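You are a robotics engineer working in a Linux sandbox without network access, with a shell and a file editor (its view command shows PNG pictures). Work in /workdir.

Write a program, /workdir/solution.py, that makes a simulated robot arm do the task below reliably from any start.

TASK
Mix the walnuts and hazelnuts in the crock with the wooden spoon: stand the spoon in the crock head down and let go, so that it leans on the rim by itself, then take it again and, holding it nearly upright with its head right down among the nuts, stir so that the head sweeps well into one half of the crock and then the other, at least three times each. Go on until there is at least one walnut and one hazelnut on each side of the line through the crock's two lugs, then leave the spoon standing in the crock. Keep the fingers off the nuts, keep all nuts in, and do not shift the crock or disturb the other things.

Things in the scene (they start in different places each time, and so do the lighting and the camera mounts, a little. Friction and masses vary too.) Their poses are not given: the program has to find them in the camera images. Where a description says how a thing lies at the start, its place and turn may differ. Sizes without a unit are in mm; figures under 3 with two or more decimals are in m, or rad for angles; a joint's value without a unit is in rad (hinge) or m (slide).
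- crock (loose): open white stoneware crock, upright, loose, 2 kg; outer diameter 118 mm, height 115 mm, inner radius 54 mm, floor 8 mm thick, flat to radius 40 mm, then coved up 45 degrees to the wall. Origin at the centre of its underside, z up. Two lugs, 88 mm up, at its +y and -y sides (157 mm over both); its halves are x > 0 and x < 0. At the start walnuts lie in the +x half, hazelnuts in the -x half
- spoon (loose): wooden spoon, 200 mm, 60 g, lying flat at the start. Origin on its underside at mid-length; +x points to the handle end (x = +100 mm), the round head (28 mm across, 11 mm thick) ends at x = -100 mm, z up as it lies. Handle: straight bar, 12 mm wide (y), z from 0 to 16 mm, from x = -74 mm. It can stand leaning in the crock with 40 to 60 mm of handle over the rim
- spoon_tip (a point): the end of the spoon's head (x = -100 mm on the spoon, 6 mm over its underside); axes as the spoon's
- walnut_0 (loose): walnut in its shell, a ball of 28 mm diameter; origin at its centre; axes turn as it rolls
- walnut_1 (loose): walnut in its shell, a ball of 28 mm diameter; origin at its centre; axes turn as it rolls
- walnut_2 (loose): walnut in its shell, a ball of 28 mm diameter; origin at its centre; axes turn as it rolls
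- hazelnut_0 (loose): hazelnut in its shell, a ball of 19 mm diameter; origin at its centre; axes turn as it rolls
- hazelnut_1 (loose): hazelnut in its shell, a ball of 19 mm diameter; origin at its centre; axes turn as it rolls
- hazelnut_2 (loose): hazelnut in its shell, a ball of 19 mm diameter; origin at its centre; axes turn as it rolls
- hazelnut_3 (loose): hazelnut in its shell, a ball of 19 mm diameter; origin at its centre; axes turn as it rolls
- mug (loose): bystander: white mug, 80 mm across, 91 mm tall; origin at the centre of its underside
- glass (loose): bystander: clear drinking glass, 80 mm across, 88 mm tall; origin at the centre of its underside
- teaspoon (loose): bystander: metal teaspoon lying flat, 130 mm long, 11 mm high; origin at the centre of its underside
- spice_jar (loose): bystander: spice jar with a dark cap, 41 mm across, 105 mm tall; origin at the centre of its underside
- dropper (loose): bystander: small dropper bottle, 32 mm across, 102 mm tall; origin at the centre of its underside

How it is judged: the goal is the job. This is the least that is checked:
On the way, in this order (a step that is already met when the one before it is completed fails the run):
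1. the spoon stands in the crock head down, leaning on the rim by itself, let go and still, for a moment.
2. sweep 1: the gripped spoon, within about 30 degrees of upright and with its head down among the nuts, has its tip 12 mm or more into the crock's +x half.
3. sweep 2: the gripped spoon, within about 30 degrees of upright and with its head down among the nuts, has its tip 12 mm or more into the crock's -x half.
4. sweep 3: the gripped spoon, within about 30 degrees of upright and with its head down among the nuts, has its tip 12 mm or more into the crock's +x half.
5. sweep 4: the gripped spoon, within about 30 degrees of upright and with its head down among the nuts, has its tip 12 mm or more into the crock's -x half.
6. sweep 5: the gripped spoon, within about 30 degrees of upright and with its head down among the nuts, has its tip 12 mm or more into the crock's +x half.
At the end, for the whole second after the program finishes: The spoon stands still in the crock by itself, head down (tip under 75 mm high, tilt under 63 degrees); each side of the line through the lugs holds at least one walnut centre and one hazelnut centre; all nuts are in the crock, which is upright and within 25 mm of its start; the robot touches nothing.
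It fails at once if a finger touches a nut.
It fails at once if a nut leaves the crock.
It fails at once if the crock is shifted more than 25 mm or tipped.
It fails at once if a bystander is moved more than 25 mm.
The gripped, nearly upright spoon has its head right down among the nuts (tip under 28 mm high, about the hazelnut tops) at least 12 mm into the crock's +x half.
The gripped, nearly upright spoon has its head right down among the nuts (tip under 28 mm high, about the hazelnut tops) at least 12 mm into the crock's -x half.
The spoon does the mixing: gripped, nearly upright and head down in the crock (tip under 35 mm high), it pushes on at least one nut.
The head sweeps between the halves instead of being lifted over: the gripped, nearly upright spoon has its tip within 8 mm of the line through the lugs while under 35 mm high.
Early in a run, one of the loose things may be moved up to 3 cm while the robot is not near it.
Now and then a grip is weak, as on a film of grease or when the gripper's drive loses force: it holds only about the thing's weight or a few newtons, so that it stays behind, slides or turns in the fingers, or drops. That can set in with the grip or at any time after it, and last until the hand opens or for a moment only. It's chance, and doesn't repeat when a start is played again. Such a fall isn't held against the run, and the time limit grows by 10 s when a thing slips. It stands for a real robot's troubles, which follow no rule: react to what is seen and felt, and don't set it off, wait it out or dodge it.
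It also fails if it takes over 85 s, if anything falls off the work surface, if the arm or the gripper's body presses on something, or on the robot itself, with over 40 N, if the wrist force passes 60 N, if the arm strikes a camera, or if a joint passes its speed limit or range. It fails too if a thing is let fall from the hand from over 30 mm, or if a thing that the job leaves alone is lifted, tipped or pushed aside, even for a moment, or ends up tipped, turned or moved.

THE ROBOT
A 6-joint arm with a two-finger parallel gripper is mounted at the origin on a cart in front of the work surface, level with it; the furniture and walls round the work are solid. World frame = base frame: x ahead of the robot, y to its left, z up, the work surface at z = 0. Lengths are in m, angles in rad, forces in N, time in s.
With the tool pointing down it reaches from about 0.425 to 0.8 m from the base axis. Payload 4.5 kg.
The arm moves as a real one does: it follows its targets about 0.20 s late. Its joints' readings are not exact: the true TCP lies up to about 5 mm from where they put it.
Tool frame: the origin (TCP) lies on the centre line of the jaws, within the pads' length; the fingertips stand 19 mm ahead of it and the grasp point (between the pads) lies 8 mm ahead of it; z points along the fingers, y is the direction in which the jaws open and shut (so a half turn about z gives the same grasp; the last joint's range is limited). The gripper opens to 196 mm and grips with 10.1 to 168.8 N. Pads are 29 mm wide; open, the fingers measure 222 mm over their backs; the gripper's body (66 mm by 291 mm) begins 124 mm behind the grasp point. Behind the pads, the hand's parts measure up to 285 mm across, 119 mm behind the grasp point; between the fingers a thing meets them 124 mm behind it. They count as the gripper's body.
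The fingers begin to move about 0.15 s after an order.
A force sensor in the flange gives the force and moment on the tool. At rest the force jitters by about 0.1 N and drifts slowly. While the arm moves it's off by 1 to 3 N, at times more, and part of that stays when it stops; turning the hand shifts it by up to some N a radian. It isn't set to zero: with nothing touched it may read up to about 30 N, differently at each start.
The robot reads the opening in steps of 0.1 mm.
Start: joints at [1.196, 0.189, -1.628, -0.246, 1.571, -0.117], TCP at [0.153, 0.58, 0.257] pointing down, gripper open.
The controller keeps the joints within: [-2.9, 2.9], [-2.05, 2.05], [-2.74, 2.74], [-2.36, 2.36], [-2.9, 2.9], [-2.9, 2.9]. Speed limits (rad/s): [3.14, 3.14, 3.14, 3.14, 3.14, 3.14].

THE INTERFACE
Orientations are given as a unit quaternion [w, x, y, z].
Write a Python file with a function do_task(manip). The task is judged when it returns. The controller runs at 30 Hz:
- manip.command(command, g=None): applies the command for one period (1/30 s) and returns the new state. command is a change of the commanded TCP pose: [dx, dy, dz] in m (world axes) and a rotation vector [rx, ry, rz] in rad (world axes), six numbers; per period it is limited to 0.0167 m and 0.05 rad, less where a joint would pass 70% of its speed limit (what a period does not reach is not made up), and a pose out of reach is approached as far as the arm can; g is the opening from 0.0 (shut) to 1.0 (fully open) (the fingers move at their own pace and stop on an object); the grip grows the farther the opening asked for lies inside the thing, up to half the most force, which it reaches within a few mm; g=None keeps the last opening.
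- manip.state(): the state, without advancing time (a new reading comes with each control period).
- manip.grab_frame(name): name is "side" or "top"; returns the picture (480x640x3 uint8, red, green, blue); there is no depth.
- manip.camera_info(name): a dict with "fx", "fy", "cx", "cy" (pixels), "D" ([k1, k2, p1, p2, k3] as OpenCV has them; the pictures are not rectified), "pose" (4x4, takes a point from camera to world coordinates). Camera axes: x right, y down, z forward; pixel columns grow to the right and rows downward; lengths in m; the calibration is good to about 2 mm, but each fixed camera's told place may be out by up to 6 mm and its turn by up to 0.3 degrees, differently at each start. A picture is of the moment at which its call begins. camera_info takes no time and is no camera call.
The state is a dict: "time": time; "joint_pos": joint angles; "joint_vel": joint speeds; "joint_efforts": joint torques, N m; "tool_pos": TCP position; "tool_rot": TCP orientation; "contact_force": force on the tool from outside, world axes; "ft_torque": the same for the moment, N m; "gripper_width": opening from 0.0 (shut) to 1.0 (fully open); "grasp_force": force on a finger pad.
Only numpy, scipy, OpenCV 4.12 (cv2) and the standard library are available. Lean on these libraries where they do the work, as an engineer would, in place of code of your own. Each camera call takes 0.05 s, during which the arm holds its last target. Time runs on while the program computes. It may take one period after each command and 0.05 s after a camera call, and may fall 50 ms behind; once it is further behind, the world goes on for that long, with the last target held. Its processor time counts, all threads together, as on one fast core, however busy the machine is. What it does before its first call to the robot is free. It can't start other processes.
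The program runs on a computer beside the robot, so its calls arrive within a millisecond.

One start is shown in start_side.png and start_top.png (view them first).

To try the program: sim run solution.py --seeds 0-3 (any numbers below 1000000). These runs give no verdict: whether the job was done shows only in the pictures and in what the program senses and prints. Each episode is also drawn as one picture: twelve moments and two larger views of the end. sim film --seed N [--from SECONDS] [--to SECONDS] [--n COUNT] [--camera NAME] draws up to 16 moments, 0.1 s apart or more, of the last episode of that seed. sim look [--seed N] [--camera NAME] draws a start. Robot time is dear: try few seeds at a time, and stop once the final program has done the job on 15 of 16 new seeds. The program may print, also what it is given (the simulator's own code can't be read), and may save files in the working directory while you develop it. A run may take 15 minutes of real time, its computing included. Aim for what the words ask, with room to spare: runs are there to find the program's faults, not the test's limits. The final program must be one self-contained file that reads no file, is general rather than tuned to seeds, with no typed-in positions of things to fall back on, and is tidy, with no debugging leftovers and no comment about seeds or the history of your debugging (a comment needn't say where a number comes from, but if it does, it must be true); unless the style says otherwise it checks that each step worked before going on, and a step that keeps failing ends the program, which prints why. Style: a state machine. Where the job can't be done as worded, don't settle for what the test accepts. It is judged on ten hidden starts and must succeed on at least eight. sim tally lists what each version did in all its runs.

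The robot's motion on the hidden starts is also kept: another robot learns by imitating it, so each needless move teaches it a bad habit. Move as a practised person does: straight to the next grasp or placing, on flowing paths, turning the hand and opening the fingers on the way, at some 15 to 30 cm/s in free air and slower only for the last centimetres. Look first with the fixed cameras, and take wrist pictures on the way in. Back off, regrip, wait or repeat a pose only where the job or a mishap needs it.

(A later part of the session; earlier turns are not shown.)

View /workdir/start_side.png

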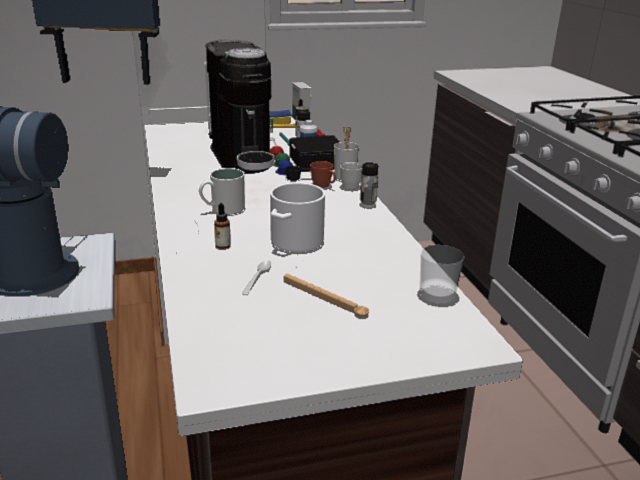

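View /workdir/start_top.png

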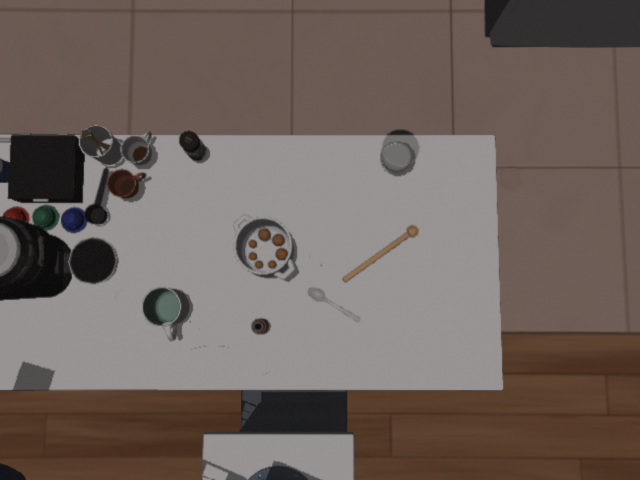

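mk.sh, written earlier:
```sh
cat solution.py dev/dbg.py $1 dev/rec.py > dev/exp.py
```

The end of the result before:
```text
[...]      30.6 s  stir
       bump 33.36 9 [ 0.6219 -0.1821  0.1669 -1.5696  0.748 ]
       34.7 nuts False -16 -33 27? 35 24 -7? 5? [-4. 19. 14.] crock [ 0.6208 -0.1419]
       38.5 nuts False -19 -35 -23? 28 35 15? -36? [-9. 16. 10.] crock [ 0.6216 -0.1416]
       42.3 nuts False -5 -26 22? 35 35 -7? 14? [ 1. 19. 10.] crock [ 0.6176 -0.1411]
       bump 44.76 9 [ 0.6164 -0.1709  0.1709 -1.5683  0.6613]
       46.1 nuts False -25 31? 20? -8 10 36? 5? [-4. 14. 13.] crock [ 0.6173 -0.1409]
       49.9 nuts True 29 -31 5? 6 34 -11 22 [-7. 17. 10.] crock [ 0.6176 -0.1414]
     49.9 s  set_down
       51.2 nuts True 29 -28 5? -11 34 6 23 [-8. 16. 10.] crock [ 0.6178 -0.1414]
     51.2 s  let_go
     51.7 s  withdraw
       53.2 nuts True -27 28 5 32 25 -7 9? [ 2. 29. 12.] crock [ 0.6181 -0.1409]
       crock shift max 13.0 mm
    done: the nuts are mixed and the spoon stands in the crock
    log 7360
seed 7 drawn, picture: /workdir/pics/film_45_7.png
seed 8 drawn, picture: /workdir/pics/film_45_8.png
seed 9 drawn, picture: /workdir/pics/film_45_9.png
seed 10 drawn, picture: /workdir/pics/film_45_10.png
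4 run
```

```bash
cd /workdir && wc -l solution.py && sed -n 1,620p solution.py
```

```bash
cd /workdir && sed -n '621,$p' solution.py
```

```bash
cd /workdir && cat mk.sh dev/dbg.py dev/rec.py dev/v9.py dev/v5.py dev/load.py dev/t2.py dev/ed.py; ls data pics; sim tally
```

```text
1298 solution.py
"""Mix the nuts in the crock with the wooden spoon.

A state machine (see Job) on top of two helpers: model fits to the pictures of
the fixed cameras, and an arm that flows along smoothed paths.  Lengths in m.
"""
import functools
import itertools
from collections import Counter, deque
from dataclasses import dataclass, replace

import cv2
import numpy as np
from scipy.interpolate import BSpline, CubicSpline
from scipy.ndimage import gaussian_filter1d
from scipy.spatial.transform import Rotation

cv2.setNumThreads(1)
rad = np.radians
UP = np.array([0.0, 0.0, 1.0])

# The things.
RIM_Z, RIM_IN, RIM_OUT, FLOOR_Z, FLOOR_FLAT = 0.115, 0.054, 0.059, 0.008, 0.040
LUG_Z, LUG_REACH = 0.088, 0.0785
SPOON_LENGTH, HEAD_RADIUS, HANDLE_HALF = 0.200, 0.014, 0.008
WALNUT, HAZELNUT = 0.014, 0.0095
NUT_RADII = np.array([WALNUT] * 3 + [HAZELNUT] * 4)

# The hand: boxes are (x, y, z) extents in the tool frame.
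FULL_OPENING, GRASP_AHEAD, TIPS_AHEAD, PAD_HALF, FINGER_THICK = 0.196, 0.008, 0.019, 0.0145, 0.013
BODY = ((-0.0325, 0.0325), (-0.1453, 0.1453), (-0.246, -0.123))
# The arm's links, fitted to its own readings of joints and TCP.
SHOULDER_Z, UPPER_ARM, FOREARM, WRIST_LINK, WRIST_SIDE, TOOL_LENGTH = 0.2644, 0.3739, 0.3106, 0.2245, 0.0701, 0.2986
JOINT_RANGE = np.array([2.9, 2.05, 2.74, 2.36, 2.9, 2.9])
REACH = 0.85


# ---------------------------------------------------------------- geometry

def wrap(angle):
    return (angle + np.pi) % (2 * np.pi) - np.pi


def flat(heading):
    """Horizontal unit vector(s)."""
    return np.stack([np.cos(heading), np.sin(heading), np.zeros_like(heading)], -1)


def unit(v):
    return v / np.linalg.norm(v, axis=-1, keepdims=True)


def grid(*axes):
    return np.stack(np.meshgrid(*axes, indexing="ij"), -1).reshape(-1, len(axes))


def ring(centre, radius, z):
    return np.r_[centre, z] + radius * flat(np.linspace(0, 2 * np.pi, 48, endpoint=False))


def corners(box):
    return np.array(list(itertools.product(*box)))


def spoon_axes(spoon):
    """Axes (along, across, up) of spoon poses [tip x, y, z, heading, elevation].

    The tip is the head's end of the handle's centre line; heading and
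    elevation give the direction from there to the handle's end.
    """
    ahead, elevation = flat(spoon[..., 3]), spoon[..., 4:5]
    cos, sin = np.cos(elevation), np.sin(elevation)
    return cos * ahead + sin * UP, flat(spoon[..., 3] + np.pi / 2), cos * UP - sin * ahead


def spoon_point(spoon, from_tip):
    return spoon[..., :3] + from_tip * spoon_axes(spoon)[0]


def hand_rotation(hand):
    """Tool orientation of hand poses [grasp point x, y, z, yaw, pitch]; the jaws stay level."""
    return Rotation.from_euler("ZY", hand[..., 3:5]) * Rotation.from_euler("x", np.pi)


def measured_hand(state):
    tool = Rotation.from_quat(state["tool_rot"], scalar_first=True)
    yaw, pitch, _ = (tool * Rotation.from_euler("x", np.pi)).as_euler("ZYX")
    unwound = state["joint_pos"][0] - state["joint_pos"][5]
    return np.r_[state["tool_pos"] + tool.apply([0, 0, GRASP_AHEAD]), unwound + wrap(yaw - unwound), pitch]


def solve_arm(hands):
    """Joint angles of hand poses (NaN out of reach), with the wrist's and joint 4's places."""
    hands = np.atleast_2d(hands)
    tool = hand_rotation(hands).as_matrix()
    wrist = hands[:, :3] - (TOOL_LENGTH + GRASP_AHEAD) * tool[:, :, 2]
    with np.errstate(invalid="ignore"):
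        out = np.sqrt(wrist[:, 0] ** 2 + wrist[:, 1] ** 2 - WRIST_SIDE ** 2)
        q1 = np.arctan2(wrist[:, 1], wrist[:, 0]) - np.arctan2(WRIST_SIDE, out)
        ahead, left = flat(q1), flat(q1 + np.pi / 2)
        dip = np.arctan2(-np.sum(tool[:, :, 2] * ahead, 1), -tool[:, 2, 2])
        link = np.cos(dip)[:, None] * ahead - np.sin(dip)[:, None] * UP
        q5 = np.arccos(-np.sum(tool[:, :, 2] * left, 1))
        q6 = np.arctan2(-np.sum(tool[:, :, 1] * link, 1), np.sum(tool[:, :, 0] * link, 1))
        q6 = q1 - hands[:, 3] + wrap(q6 - q1 + hands[:, 3])
        joint4 = wrist - WRIST_LINK * link - WRIST_SIDE * left
        r, h = np.sum(joint4 * ahead, 1), joint4[:, 2] - SHOULDER_Z
        bend = np.arccos((r * r + h * h - UPPER_ARM ** 2 - FOREARM ** 2) / (2 * UPPER_ARM * FOREARM))
        q2 = np.arctan2(r, h) - np.arctan2(FOREARM * np.sin(bend), UPPER_ARM + FOREARM * np.cos(bend))
    return np.stack([q1, q2, -bend, dip + np.pi / 2 - q2 - bend, q5, q6], 1), wrist, joint4


def robot_parts(state):
    """The robot as convex clouds of corner points: body, two fingers, then the arm's links."""
    tool = Rotation.from_quat(state["tool_rot"], scalar_first=True).as_matrix()
    gap = state["gripper_width"] * FULL_OPENING / 2
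    fingers = [((-PAD_HALF, PAD_HALF), (s * gap, s * (gap + FINGER_THICK)), (BODY[2][1], TIPS_AHEAD)) for s in (-1, 1)]
    parts = [corners(box) @ tool.T + state["tool_pos"] for box in [BODY, *fingers]]
    q = state["joint_pos"]
    ahead, left = flat(q[0]), flat(q[0] + np.pi / 2)
    shoulder = SHOULDER_Z * UP
    elbow = shoulder + UPPER_ARM * (np.sin(q[1]) * ahead + np.cos(q[1]) * UP)
    joint4 = elbow + FOREARM * (np.sin(q[1] - q[2]) * ahead + np.cos(q[1] - q[2]) * UP)
    wrist = state["tool_pos"] - TOOL_LENGTH * tool[:, 2]
    ball = unit(np.array([p for p in itertools.product((-1.0, 0.0, 1.0), repeat=3) if any(p)]))
    for a, b, radius in [(wrist - 0.02 * tool[:, 2], wrist + 0.04 * tool[:, 2], 0.042),
                         (wrist, joint4 + WRIST_SIDE * left, 0.045),
                         (joint4 + 0.05 * left, joint4 - 0.07 * left, 0.066),
                         (joint4, elbow, 0.05), (elbow + 0.05 * left, elbow - 0.12 * left, 0.075)]:
        parts.append(np.vstack([a + radius * ball, b + radius * ball]))
    return parts


# ---------------------------------------------------------------- pictures

def sample(image, pixels):
    """Bilinear values of an image at pixel positions of any leading shape."""
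    points = pixels.astype(np.float32).reshape(len(pixels), -1, 2)
    return cv2.remap(image, points, None, cv2.INTER_LINEAR).reshape(pixels.shape[:-1] + image.shape[2:])


def best_of(score, centre, steps, counts, rounds):
    """Maximise score(rows of parameters) on a grid round centre, then climb with steps halved round by round."""
    centre, steps = np.array(centre, float), np.array(steps, float)
    for shrink in [1] + [0.5, 1] * (rounds - 1):
        steps = steps * shrink
        trials = centre + grid(*[np.arange(-n, n + 1) for n in counts]) * steps
        scores = score(trials)
        centre, counts = trials[np.argmax(scores)], np.minimum(counts, 1)
    return centre, scores.max()


class Camera:
    """A pinhole model of the undistorted pictures, whose place gets corrected against the hand."""

    def __init__(self, info):
        self.matrix = np.array([[info["fx"], 0, info["cx"]], [0, info["fy"], info["cy"]], [0, 0, 1]])
        self.axes = np.array(info["pose"])[:3, :3]
        self.place = np.array(info["pose"])[:3, 3]
        self.aligned = False
        self.maps = cv2.initUndistortRectifyMap(self.matrix, np.array(info["D"]), None, self.matrix,
                                                (640, 480), cv2.CV_16SC2)
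        self.white = None
        self.nut_redness = 0.3

    def project(self, points):
        p = (points - self.place).reshape(-1, 3).astype(np.float32)
        pixels = cv2.perspectiveTransform(p[None], (self.matrix @ self.axes.T @ np.eye(3, 4)))
        return pixels.reshape(points.shape[:-1] + (2,))

    def ray(self, pixels):
        pixels = np.asarray(pixels, float)
        return unit(np.insert(pixels, 2, 1, axis=-1) @ np.linalg.inv(self.matrix).T @ self.axes.T)

    def on_plane(self, pixels, z):
        ray = self.ray(pixels)
        return self.place + ray * (z - self.place[2]) / ray[..., 2:]


class Picture:
    """An undistorted, white-balanced frame, and the robot's state when it was taken."""

    def __init__(self, camera, frame, state, crock=None):
        self.camera, self.time, self.hand = camera, state["time"], measured_hand(state)
        frame = cv2.remap(frame, *camera.maps, cv2.INTER_LINEAR)
        if camera.white is None:    # most of the surface within reach is bare
            reach = grid(np.linspace(0.45, 0.75, 30), np.linspace(-0.35, 0.35, 30), [0.0])
            colours = sample(frame, camera.project(reach)).astype(float)
            colours = colours[colours.sum(1) >= np.median(colours.sum(1))]
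            camera.white = np.median(colours, axis=0)
        self.red, self.green, self.blue = (c.astype(np.float32) / np.float32(w)
                                           for c, w in zip(cv2.split(frame), camera.white))
        # How far a pixel is brown rather than grey, from 0 to 1, in light or in shade.
        self.brown = np.clip((self.red - self.blue) / (self.red + 0.08) * 5 - 0.4, 0, 1)
        self.redness = (self.red - self.green) / (self.red + 0.02)
        self.parts = robot_parts(state)
        self.hidden = self.mask(self.parts, 1)
        too_red = np.float32(0.265)     # for the spoon; in the crock, a little short of the nuts' colour
        if crock is not None:
            self.mouth = self.mask([ring(crock, RIM_IN - 0.002, RIM_Z)])
            self.hidden |= self.mask([np.vstack([ring(crock, RIM_OUT, 0), ring(crock, RIM_OUT, RIM_Z)])]) & ~self.mouth
            too_red = too_red + self.mouth * np.float32(np.clip(camera.nut_redness - 0.04, 0.2, too_red) - too_red)
        self.ruddy = np.clip((self.redness - too_red) * 16 + 0.5, 0, 1)
        # +1 where the spoon shows, -1 where something else does, 0 where it could be hidden.
        red_thing = cv2.dilate(self.brown * self.ruddy, np.ones((3, 3), np.uint8))      # with its pale fringe
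        self.spoon_evidence = np.maximum(self.brown * (2 - 1.4 * red_thing) - 1, self.hidden.astype(np.float32) - 1)
        self.spoon_evidence[self.mask(self.parts[:1]) > 0] = 0

    def mask(self, parts, grow=0):
        mask = np.zeros(self.red.shape, np.uint8)
        for part in parts:
            hull = cv2.convexHull(np.round(self.camera.project(part)).astype(np.int32))
            cv2.fillConvexPoly(mask, hull, 1)
            if grow:
                cv2.polylines(mask, [hull], True, 1, 2 * grow)
        return mask

    def plan_view(self, image, centre, z, half, step):
        """The image as seen square on in the plane at height z; rows run along x, columns along y."""
        ticks = np.arange(-half, half + step / 2, step)
        xy = centre + grid(ticks, ticks).reshape(len(ticks), len(ticks), 2)
        return sample(image, self.camera.project(np.insert(xy, 2, z, axis=-1))), xy


def align_camera(picture):
    """Move the camera model so that the gripper's body falls on its outline in the picture.

    This takes out the errors of the camera's mount and of the joints' readings together.
    """
    camera, body = picture.camera, picture.parts[0]
    reach = 9
    hull = cv2.convexHull(camera.project(body))[:, 0]
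    points, normals = [], []
    for a, b in zip(hull, np.roll(hull, -1, axis=0)):
        for t in np.linspace(0.1, 0.9, int(min(np.linalg.norm(b - a) / 3, 20))):
            points.append(a + t * (b - a))
            normals.append(unit(np.array([b[1] - a[1], a[0] - b[0]])))
    points, normals = np.array(points), np.array(normals)
    clear = (sample(picture.mask(picture.parts[3:]), points) == 0) & (points > reach + 3).all(1)
    points, normals = points[clear], normals[clear]
    if len(points) < 20:
        return

    def edges(shifts):
        at = points + shifts[:, None]
        return np.tanh(np.abs(sample(picture.red, at + 0.7 * normals) - sample(picture.red, at - 0.7 * normals)) / 0.5)

    shift, _ = best_of(lambda s: edges(s).sum(1), (0, 0), (1, 1), (reach, reach), 4)
    strength = edges(shift[None])[0]
    if np.linalg.eigvalsh((normals.T * strength) @ normals)[0] < 3.5:   # edges must pin both directions
        return
    centre = body.mean(0)
    seen = camera.place + camera.ray(camera.project(centre) + shift) * np.linalg.norm(centre - camera.place)
    change = centre - seen
    if camera.aligned:
        change *= 0.6 / max(1, np.linalg.norm(change) / 0.004)
    camera.place, camera.aligned = camera.place + change, True


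# ---------------------------------------------------------------- the crock

def rim_fit(picture, near, reach):
    """Centre of the crock within reach of a guess, and the share of its rim that shows there.

    The rim is a bright ring round the darker inside of the wall.
    """
    hidden = picture.mask(picture.parts, 2)
    edge = ring((0, 0), RIM_IN, RIM_Z)
    outward = unit(picture.camera.project(ring(near, RIM_OUT, RIM_Z)) - picture.camera.project(ring(near, RIM_IN, RIM_Z)))

    def rim(centres):
        pixels = picture.camera.project(np.insert(centres, 2, 0, axis=1)[:, None] + edge)
        bright, dark = sample(picture.green, pixels + 0.8 * outward), sample(picture.green, pixels - 1.2 * outward)
        return (np.tanh((bright - dark) / (bright + dark + 0.02) * 6) * (sample(hidden, pixels) == 0)).mean(1)

    count = int(reach / 0.002)
    return best_of(rim, near, (0.002, 0.002), (count, count), 4)


def find_crock(top):
    """Centre of the crock: the rim that has nuts inside it."""
    step = 0.004
    brown, xy = top.plan_view(top.brown, np.array([REACH / 2 + 0.1, 0]), FLOOR_Z + WALNUT, 0.45, step)
    radius = np.linalg.norm(grid(*[np.arange(-18, 19) * step] * 2), axis=1).reshape(37, 37)
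    inside, around = radius < 0.045, (radius > 0.055) & (radius < 0.072)
    nutty = cv2.filter2D(brown, -1, (inside / inside.sum() - 1.5 * around / around.sum()).astype(np.float32))
    nutty[np.linalg.norm(xy, axis=-1) > REACH] = 0
    peaks = np.argwhere((nutty == cv2.dilate(nutty, np.ones((21, 21), np.uint8))) & (nutty > 0.15))
    peaks = sorted(peaks, key=lambda p: -nutty[tuple(p)])[:4]
    fits = [rim_fit(top, xy[tuple(p)], 0.036) for p in peaks]
    centre, quality = max(fits, key=lambda fit: fit[1], default=(None, 0))
    return centre if quality > 0.3 else None


def find_lugs(top, centre, yaw, reach):
    """Heading of the crock's x axis within reach of yaw, from the two loop-shaped lugs."""
    root, knee = np.array([0.020, 0.058]), np.array([0.0135, LUG_REACH - 0.004])
    bends = [root, knee, knee * [-1, 1], root * [-1, 1]]
    line = np.vstack([np.linspace(a, b, 8)[1:-1] for a, b in zip(bends, bends[1:])]) @ [1, 1j]
    across = np.repeat(unit(np.diff(bends, axis=0)), 6, axis=0) @ [1j, -1]
    line, across = np.r_[line, -line], np.r_[across, -across]

    def ridge(yaws):
        def shade(offset):
            p = (line + offset * across) * np.exp(1j * yaws) + complex(*centre)
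            return sample(top.green, top.camera.project(np.stack([p.real, p.imag, np.full(p.shape, LUG_Z + 0.002)], -1)))
        middle = shade(0)
        return sum(np.tanh((middle - shade(side)) / 0.05).mean(1) for side in (-0.004, 0.004)) / 2

    (yaw,), quality = best_of(ridge, [yaw], [rad(2)], [int(reach / rad(2))], 3)
    return yaw, quality


# ---------------------------------------------------------------- the spoon
< truncated lines 315-340 >
...s
        total += (cv2.remap(picture.spoon_evidence, u / depth, v / depth, cv2.INTER_LINEAR) * half).sum(1)
    return total * square_on[:, 0] / (3 * HALF_WIDTH.sum())


def lying(params):
    """Poses of a spoon on the work surface from rows [middle x, y, heading]."""
    tip = np.insert(params[..., :2], 2, HANDLE_HALF, axis=-1) - flat(params[..., 2]) * SPOON_LENGTH / 2
    return np.concatenate([tip, params[..., 2:3], np.zeros_like(params[..., :1])], -1)


def leaning(crock, params, gap=0.0):
    """Poses of a spoon on the rim from rows [heading, tip ahead of and left of the crock's centre, tip's lift]."""
    heading, ahead, left, lift = np.moveaxis(params, -1, 0)
    tip = ahead[..., None] * flat(heading) + left[..., None] * flat(heading + np.pi / 2)
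    run = np.sqrt(np.maximum(RIM_IN ** 2 - (np.abs(left) + 0.006) ** 2, 0)) - ahead
    z = FLOOR_Z + 0.004 + np.maximum(np.hypot(ahead, left) - FLOOR_FLAT, 0) + lift
    elevation = np.arctan2(RIM_Z - z, run) + np.arcsin(np.minimum((HANDLE_HALF + gap) / np.hypot(RIM_Z - z, run), 1))
    return np.concatenate([crock + tip[..., :2], np.stack([z, heading, elevation], -1)], -1)


def fit_lying(pictures, spoon, reach):
    """The lying spoon within reach of a guess, and its score."""
    count = int(reach / 0.006)
    guess = [*spoon_point(spoon, SPOON_LENGTH / 2)[:2], spoon[3]]
    params, score = best_of(lambda p: sum(spoon_score(view, lying(p)) for view in pictures),
                            guess, (0.006, 0.006, rad(5)), (count, count, min(count, 3)), 5)
    return lying(params), score


def spoon_ends(top):
    """Pixel pairs at the ends of the spoon-coloured streaks that are within reach and no longer than it."""
    coloured = cv2.morphologyEx((top.spoon_evidence > 0.3).astype(np.uint8), cv2.MORPH_OPEN, np.ones((3, 3), np.uint8))
    _, labels, stats, middles = cv2.connectedComponentsWithStats(coloured)
    distance = np.linalg.norm(top.camera.on_plane(middles, 0), axis=1)
    streaks = []
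    for label in np.flatnonzero((stats[:, 4] > 100) & (stats[:, 4] < 1200) & (0.35 < distance) & (distance < REACH)):
        streak = (labels == label).astype(np.uint8)
        around = cv2.dilate(streak, np.ones((15, 15), np.uint8)) > streak
        if np.median(top.brown[around]) > 0.2:      # part of the wooden floor
            continue
        pixels = cv2.findNonZero(streak)[:, 0]
        direction, middle = cv2.fitLine(pixels, cv2.DIST_HUBER, 0, 0.01, 0.01).reshape(2, 2)
        run = (pixels - middle) @ direction
        ends = middle + np.outer([run.min(), run.max()], direction)
        length = np.linalg.norm(np.diff(top.camera.on_plane(ends, 0), axis=0))
        if np.ptp(run) ** 2 > 3 * len(pixels) and length < 1.2 * SPOON_LENGTH:
            streaks.append((length, ends))
    return [ends for _, ends in sorted(streaks, key=lambda s: -s[0])[:3]]


def find_lying(top):
    fits = []
    for ends in spoon_ends(top):
        points = top.camera.on_plane(ends, HANDLE_HALF)
        for a, b in (points, points[::-1]):
            guess = lying(np.array([*(a + b)[:2] / 2, np.arctan2(b[1] - a[1], b[0] - a[0])]))
            fits.append(fit_lying([top], guess, 0.012))
    return max(fits, key=lambda fit: fit[1], default=(None, 0))


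def find_propped(top, side):
    """The spoon at any slope: its ends are on the top camera's rays, and the side camera gives their heights."""
    def score(spoons):
        return spoon_score(top, spoons) + spoon_score(side, spoons)

    heights, fits = grid(*[np.arange(HANDLE_HALF, 0.2, 0.008)] * 2), []
    for ends in spoon_ends(top):
        for a, b in (ends, ends[::-1]):
            tips = top.camera.on_plane(np.tile(a, (len(heights), 1)), heights[:, :1])
            span = top.camera.on_plane(np.tile(b, (len(heights), 1)), heights[:, 1:]) - tips
            spoons = np.c_[tips, np.arctan2(span[:, 1], span[:, 0]), np.arcsin(unit(span)[:, 2])]
            spoons = spoons[np.abs(np.linalg.norm(span, axis=1) - SPOON_LENGTH) < 0.015]
            if len(spoons):
                fits.append(best_of(score, spoons[score(spoons).argmax()], [0.004] * 3 + [rad(2)] * 2, [1] * 5, 3))
    return max(fits, key=lambda fit: fit[1], default=(None, 0))


def fit_leaning(pictures, crock, heading, reach):
    """The spoon standing in the crock with its handle within reach of a heading, and its score."""
    def score(params, views=pictures):
        lift, outside = params[:, 3], np.hypot(params[:, 1], params[:, 2]) - RIM_IN
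        unlikely = 4 * np.abs(lift) + 50 * np.maximum(np.maximum(outside, -lift), 0)
        return sum(spoon_score(view, leaning(crock, params)) for view in views) - unlikely

    params, _ = best_of(lambda p: score(p, pictures[:1]), (heading, -0.012, 0, 0), (rad(5), 0.016, 0.006, 0),
                        (int(reach / rad(5)), 2, 5, 0), 1)
    params, best = best_of(score, params, (rad(2.5), 0.005, 0.003, 0.008), (1, 2, 1, 2), 3)
    return leaning(crock, params), best


@dataclass(frozen=True)
class Grip:
    """Where the hand is on the spoon.  The fields may be columns, to try many grips at once."""
    along: float        # grasp point from the tip
    above: float        # grasp point over the handle's centre line
    angle: float        # the hand's lean towards the handle's end when the spoon is level
    half_turns: int     # of the hand's yaw from the spoon's heading

    def hand(self, spoon):
        along, _, up = spoon_axes(spoon)
        return np.concatenate([spoon[..., :3] + self.along * along + self.above * up,
                               spoon[..., 3:4] + self.half_turns * np.pi,
                               (self.angle - spoon[..., 4:5]) * (-1.0) ** self.half_turns], -1)

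    def spoon(self, hand):
        elevation = np.asarray(self.angle - hand[4:5] * (-1.0) ** self.half_turns)
        spoon = np.concatenate([np.zeros_like(elevation) + hand[:4] - [0, 0, 0, self.half_turns * np.pi],
                                elevation], -1)
        along, _, up = spoon_axes(spoon)
        spoon[..., :3] -= self.along * along + self.above * up
        return spoon


def fit_grip(pictures, grip, doubt, with_head=False):
    """A new grip if the spoon has turned or slid in the fingers: one that beats the old by more than doubt."""
    def score(params):
        trials = replace(grip, angle=params[:, :1], along=params[:, 1:])
        unlikely = 0.02 * np.abs(params[:, 0] - grip.angle) + np.abs(params[:, 1] - grip.along)
        return sum(spoon_score(view, trials.spoon(view.hand), with_head) for view in pictures) - unlikely

    held = grip.angle, grip.along
    (angle, along), best = best_of(score, held, (rad(4), 0.01), (25, 2), 3)
    _, unmoved = best_of(score, held, (rad(1), 0.003), (3 if with_head else 4, 2), 1)
    if best < unmoved + doubt or best < 0.1 * len(pictures):
        return None
    # A slide up through the fingers is mostly left in: taking it out wrongly would drive the tip down.
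    return replace(grip, angle=angle, along=max(along, grip.along - 0.004))


# ---------------------------------------------------------------- the nuts

def find_nuts(top, crock, spoon):
    """Centres of the nuts from the crock's, walnuts first, and which of them are seen for sure.

    Three large and four small discs that don't overlap are laid on the brown part of the floor.
    """
    step = 0.0015
    boxes = (((0, 2 * HEAD_RADIUS), (-HEAD_RADIUS, HEAD_RADIUS), (-0.007, 0.004)),
             ((0, SPOON_LENGTH), (-0.007, 0.007), (-HANDLE_HALF, HANDLE_HALF)))
    near_spoon = top.mask([spoon[:3] + corners(box) @ spoon_axes(spoon) for box in boxes], 1)
    visible = top.mouth & ~top.hidden & (top.red > 0.16)
    # +1 for nut, -1 for floor, 0 where hidden; near the spoon only the nuts' own colour counts.
    evidence = visible * (np.minimum(1.3 * top.brown, 1) * (1 + np.where(near_spoon, top.ruddy ** 2, 1)) - 1)
    evidence, xy = top.plan_view(evidence.astype(np.float32), crock, FLOOR_Z + 0.012, 0.057, step)
    xy = (xy - crock).astype(np.float32)

    @functools.cache
    def apart(cell):
        return np.linalg.norm(xy - xy[cell], axis=-1)

    def cover(image, radius):
        """Evidence under a nut at each cell, in hazelnut areas."""
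        ticks = np.arange(-10, 11) * step
        disc = np.clip((radius - np.hypot(*np.meshgrid(ticks, ticks))) / step + 0.5, 0, 1).astype(np.float32)
        total = cv2.filter2D(image, -1, disc, borderType=cv2.BORDER_CONSTANT) * step ** 2 / (np.pi * HAZELNUT ** 2)
        return np.where(np.linalg.norm(xy, axis=-1) < FLOOR_FLAT + 0.001, total, -9)

    def peaks(image, count, spacing):
        cells = []
        for _ in range(count):
            cells.append(np.unravel_index(image.argmax(), image.shape))
            image = np.where(apart(cells[-1]) > spacing, image, -9)
        return cells

    large, small = cover(evidence, WALNUT), cover(evidence, HAZELNUT)
    layouts = []
    for walnuts in itertools.combinations(peaks(large, 10, 0.011), 3):
        if all(apart(a)[b] > 2 * WALNUT - 0.004 for a, b in itertools.combinations(walnuts, 2)):
            free = np.all([apart(cell) > WALNUT + HAZELNUT - 0.003 for cell in walnuts], axis=0)
            hazelnuts = peaks(np.where(free, small, -9), 4, 2 * HAZELNUT - 0.003)
            layouts.append((sum(large[c] for c in walnuts) + sum(small[c] for c in hazelnuts), walnuts, hazelnuts))
    if not layouts:
        return None, np.zeros(len(NUT_RADII), bool)
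    _, walnuts, hazelnuts = max(layouts, key=lambda layout: layout[0])
    plain = [cell for cell in walnuts if large[cell] > 1.0]     # more than a hazelnut could account for

    def is_hazelnut(cell):
        """It shows well, and can't be the visible part of a missing walnut."""
        if len(plain) == 3:
            return small[cell] > 0.4
        taken = [apart(c) < WALNUT for c in plain] \
            + [apart(c) < HAZELNUT for c in hazelnuts if c != cell and small[c] > 0.5]
        as_walnut = cover(np.where(np.any(taken, axis=0), np.float32(-1), evidence), WALNUT)
        return small[cell] > 0.45 and as_walnut[apart(cell) < 0.009].max() < small[cell] - 0.2

    sure = [cell in plain for cell in walnuts] + [is_hazelnut(cell) for cell in hazelnuts]
    return np.array([xy[cell] for cell in (*walnuts, *hazelnuts)]), np.array(sure)


def mix_margin(depths, counted):
    """How far from the line through the lugs both kinds of nut reach on both sides; negative if they don't.

    depths are the nuts' distances from the line, along the first axis.
    """
    return np.min([np.where(counted[kind], side * depths[kind], -FLOOR_FLAT).max(0)
                   for kind in (NUT_RADII == WALNUT, NUT_RADII == HAZELNUT) for side in (-1, 1)], axis=0)


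# ---------------------------------------------------------------- choosing a stroke
# Places on the crock's floor are complex numbers here: from its centre, with the real
# axis towards the hand.  The head's broad side lies along the imaginary axis.

STROKE_TIME, STROKE_STEPS = 2.5, 50
ROLLING_DRAG = 0.3                      # m/s^2
STIR_Z, STIR_TILT, VIEW_TILT = 0.0145, rad(10), rad(27)
SWEEP_DEPTH, SWEEPS = 0.017, 6


def stir_tilt(ahead):
    """The spoon's tilt towards the hand for a tip at ahead: it never overhangs the nuts on that side."""
    return np.arcsin(np.sin(STIR_TILT) - np.maximum(ahead, -0.026) / 0.14)


def push_nuts(nuts, tips, drag):
    """Roll the nuts (7 x trials) on while the tip goes along tips (steps x trials).

    Returns where they stop, and the deepest that one was pinched between the head and the cove.
    """
    period = STROKE_TIME / STROKE_STEPS
    radii = NUT_RADII[:, None].astype(np.float32)
    first, second = np.triu_indices(len(radii), 1)
    touching = 2 * np.sqrt(radii[first] * radii[second])
    share = np.zeros((len(radii), len(first)), np.complex64)
    share[first, np.arange(len(first))] = (radii[second] ** 3 / (radii[first] ** 3 + radii[second] ** 3))[:, 0]
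    share[second, np.arange(len(first))] = share.sum(0) - 1
    flat_to = FLOOR_FLAT - radii * np.float32(np.tan(rad(22.5)))
    head_half = np.where(radii == np.float32(WALNUT), np.float32(0.008), np.float32(0.0065))

    def length(z):
        return np.sqrt(z.real ** 2 + z.imag ** 2) + np.float32(1e-6)

    def out_of_head(nuts, head):
        away = nuts - head
        away.imag -= np.clip(away.imag, -head_half, head_half)
        return away * np.maximum((radii + 0.006) / length(away) - 1, 0)

    nuts, travel, pinch = nuts.astype(np.complex64), np.zeros(nuts.shape, np.complex64), 0
    slowing = np.float32(drag * period ** 2)
    heads = (tips + 0.002 + 0.006 * stir_tilt(tips.real)).astype(np.complex64)
    for index, head in enumerate(heads):
        before = nuts
        nuts = nuts + travel * np.maximum(1 - slowing / length(travel), 0)
        for _ in range(2):
            nuts = nuts + out_of_head(nuts, head)
            between = nuts[first] - nuts[second]
            nuts = nuts + share @ (between * np.maximum(touching / length(between) - 1, 0))
            nuts = nuts * np.minimum(flat_to / length(nuts), 1)
        if index > 3:       # the first steps only ease out the overlaps of the picture's estimate
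            travel = nuts - before
            pinch = np.maximum(pinch, length(out_of_head(nuts, head)).max(0))
    return nuts, pinch


def plan_stroke(nuts, start, half, sweep, in_view, random):
    """The tip's path for one loop that leaves the nuts well mixed and in view without pinching any.

    half is the direction of one half of the crock; with sweep, the loop goes well into that one
    and then into the other.  It ends on the side away from the hand.  in_view(nuts, tip) tells
    which nuts the top camera would see.  Loops are drawn at random, and the best are varied and
    tried again with errors in the nuts' places and in how far they roll.
    """
    knots = np.linspace(0, 1, 7)
    spline = CubicSpline(knots, np.eye(7), bc_type="clamped")(np.linspace(0, 1, STROKE_STEPS))
    # The arm rounds the path off, and the nuts get time to stop.
    followed = gaussian_filter1d(np.pad(spline, ((4, 10), (0, 0)), "edge"), 0.13 * STROKE_STEPS / STROKE_TIME,
                                 axis=0, mode="nearest")

    def scatter(size, shape):
        return size * (random.normal(size=shape) + 1j * random.normal(size=shape))

    def allowed(loops):
        loops = loops[:, (-0.032 < loops[6].real) & (loops[6].real < -0.010) & (np.abs(loops[6].imag) < 0.007)]
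        tips = followed @ loops
        depth = (tips / half).real
        deep = (depth[:32].max(0) > SWEEP_DEPTH + 0.004) & (depth[26:].min(0) < -SWEEP_DEPTH - 0.004)
        inside = (np.abs(tips[14:]).max(0) < 0.031) & (np.abs(tips.imag).max(0) < 0.029) & (tips.real.max(0) < 0.027)
        return loops[:, inside & (deep | (not sweep))]

    def merit(loops, error):
        count = loops.shape[1]
        tips = followed @ loops + scatter(error, count) * np.linspace(0, 1, len(followed))[:, None] ** 0.3
```

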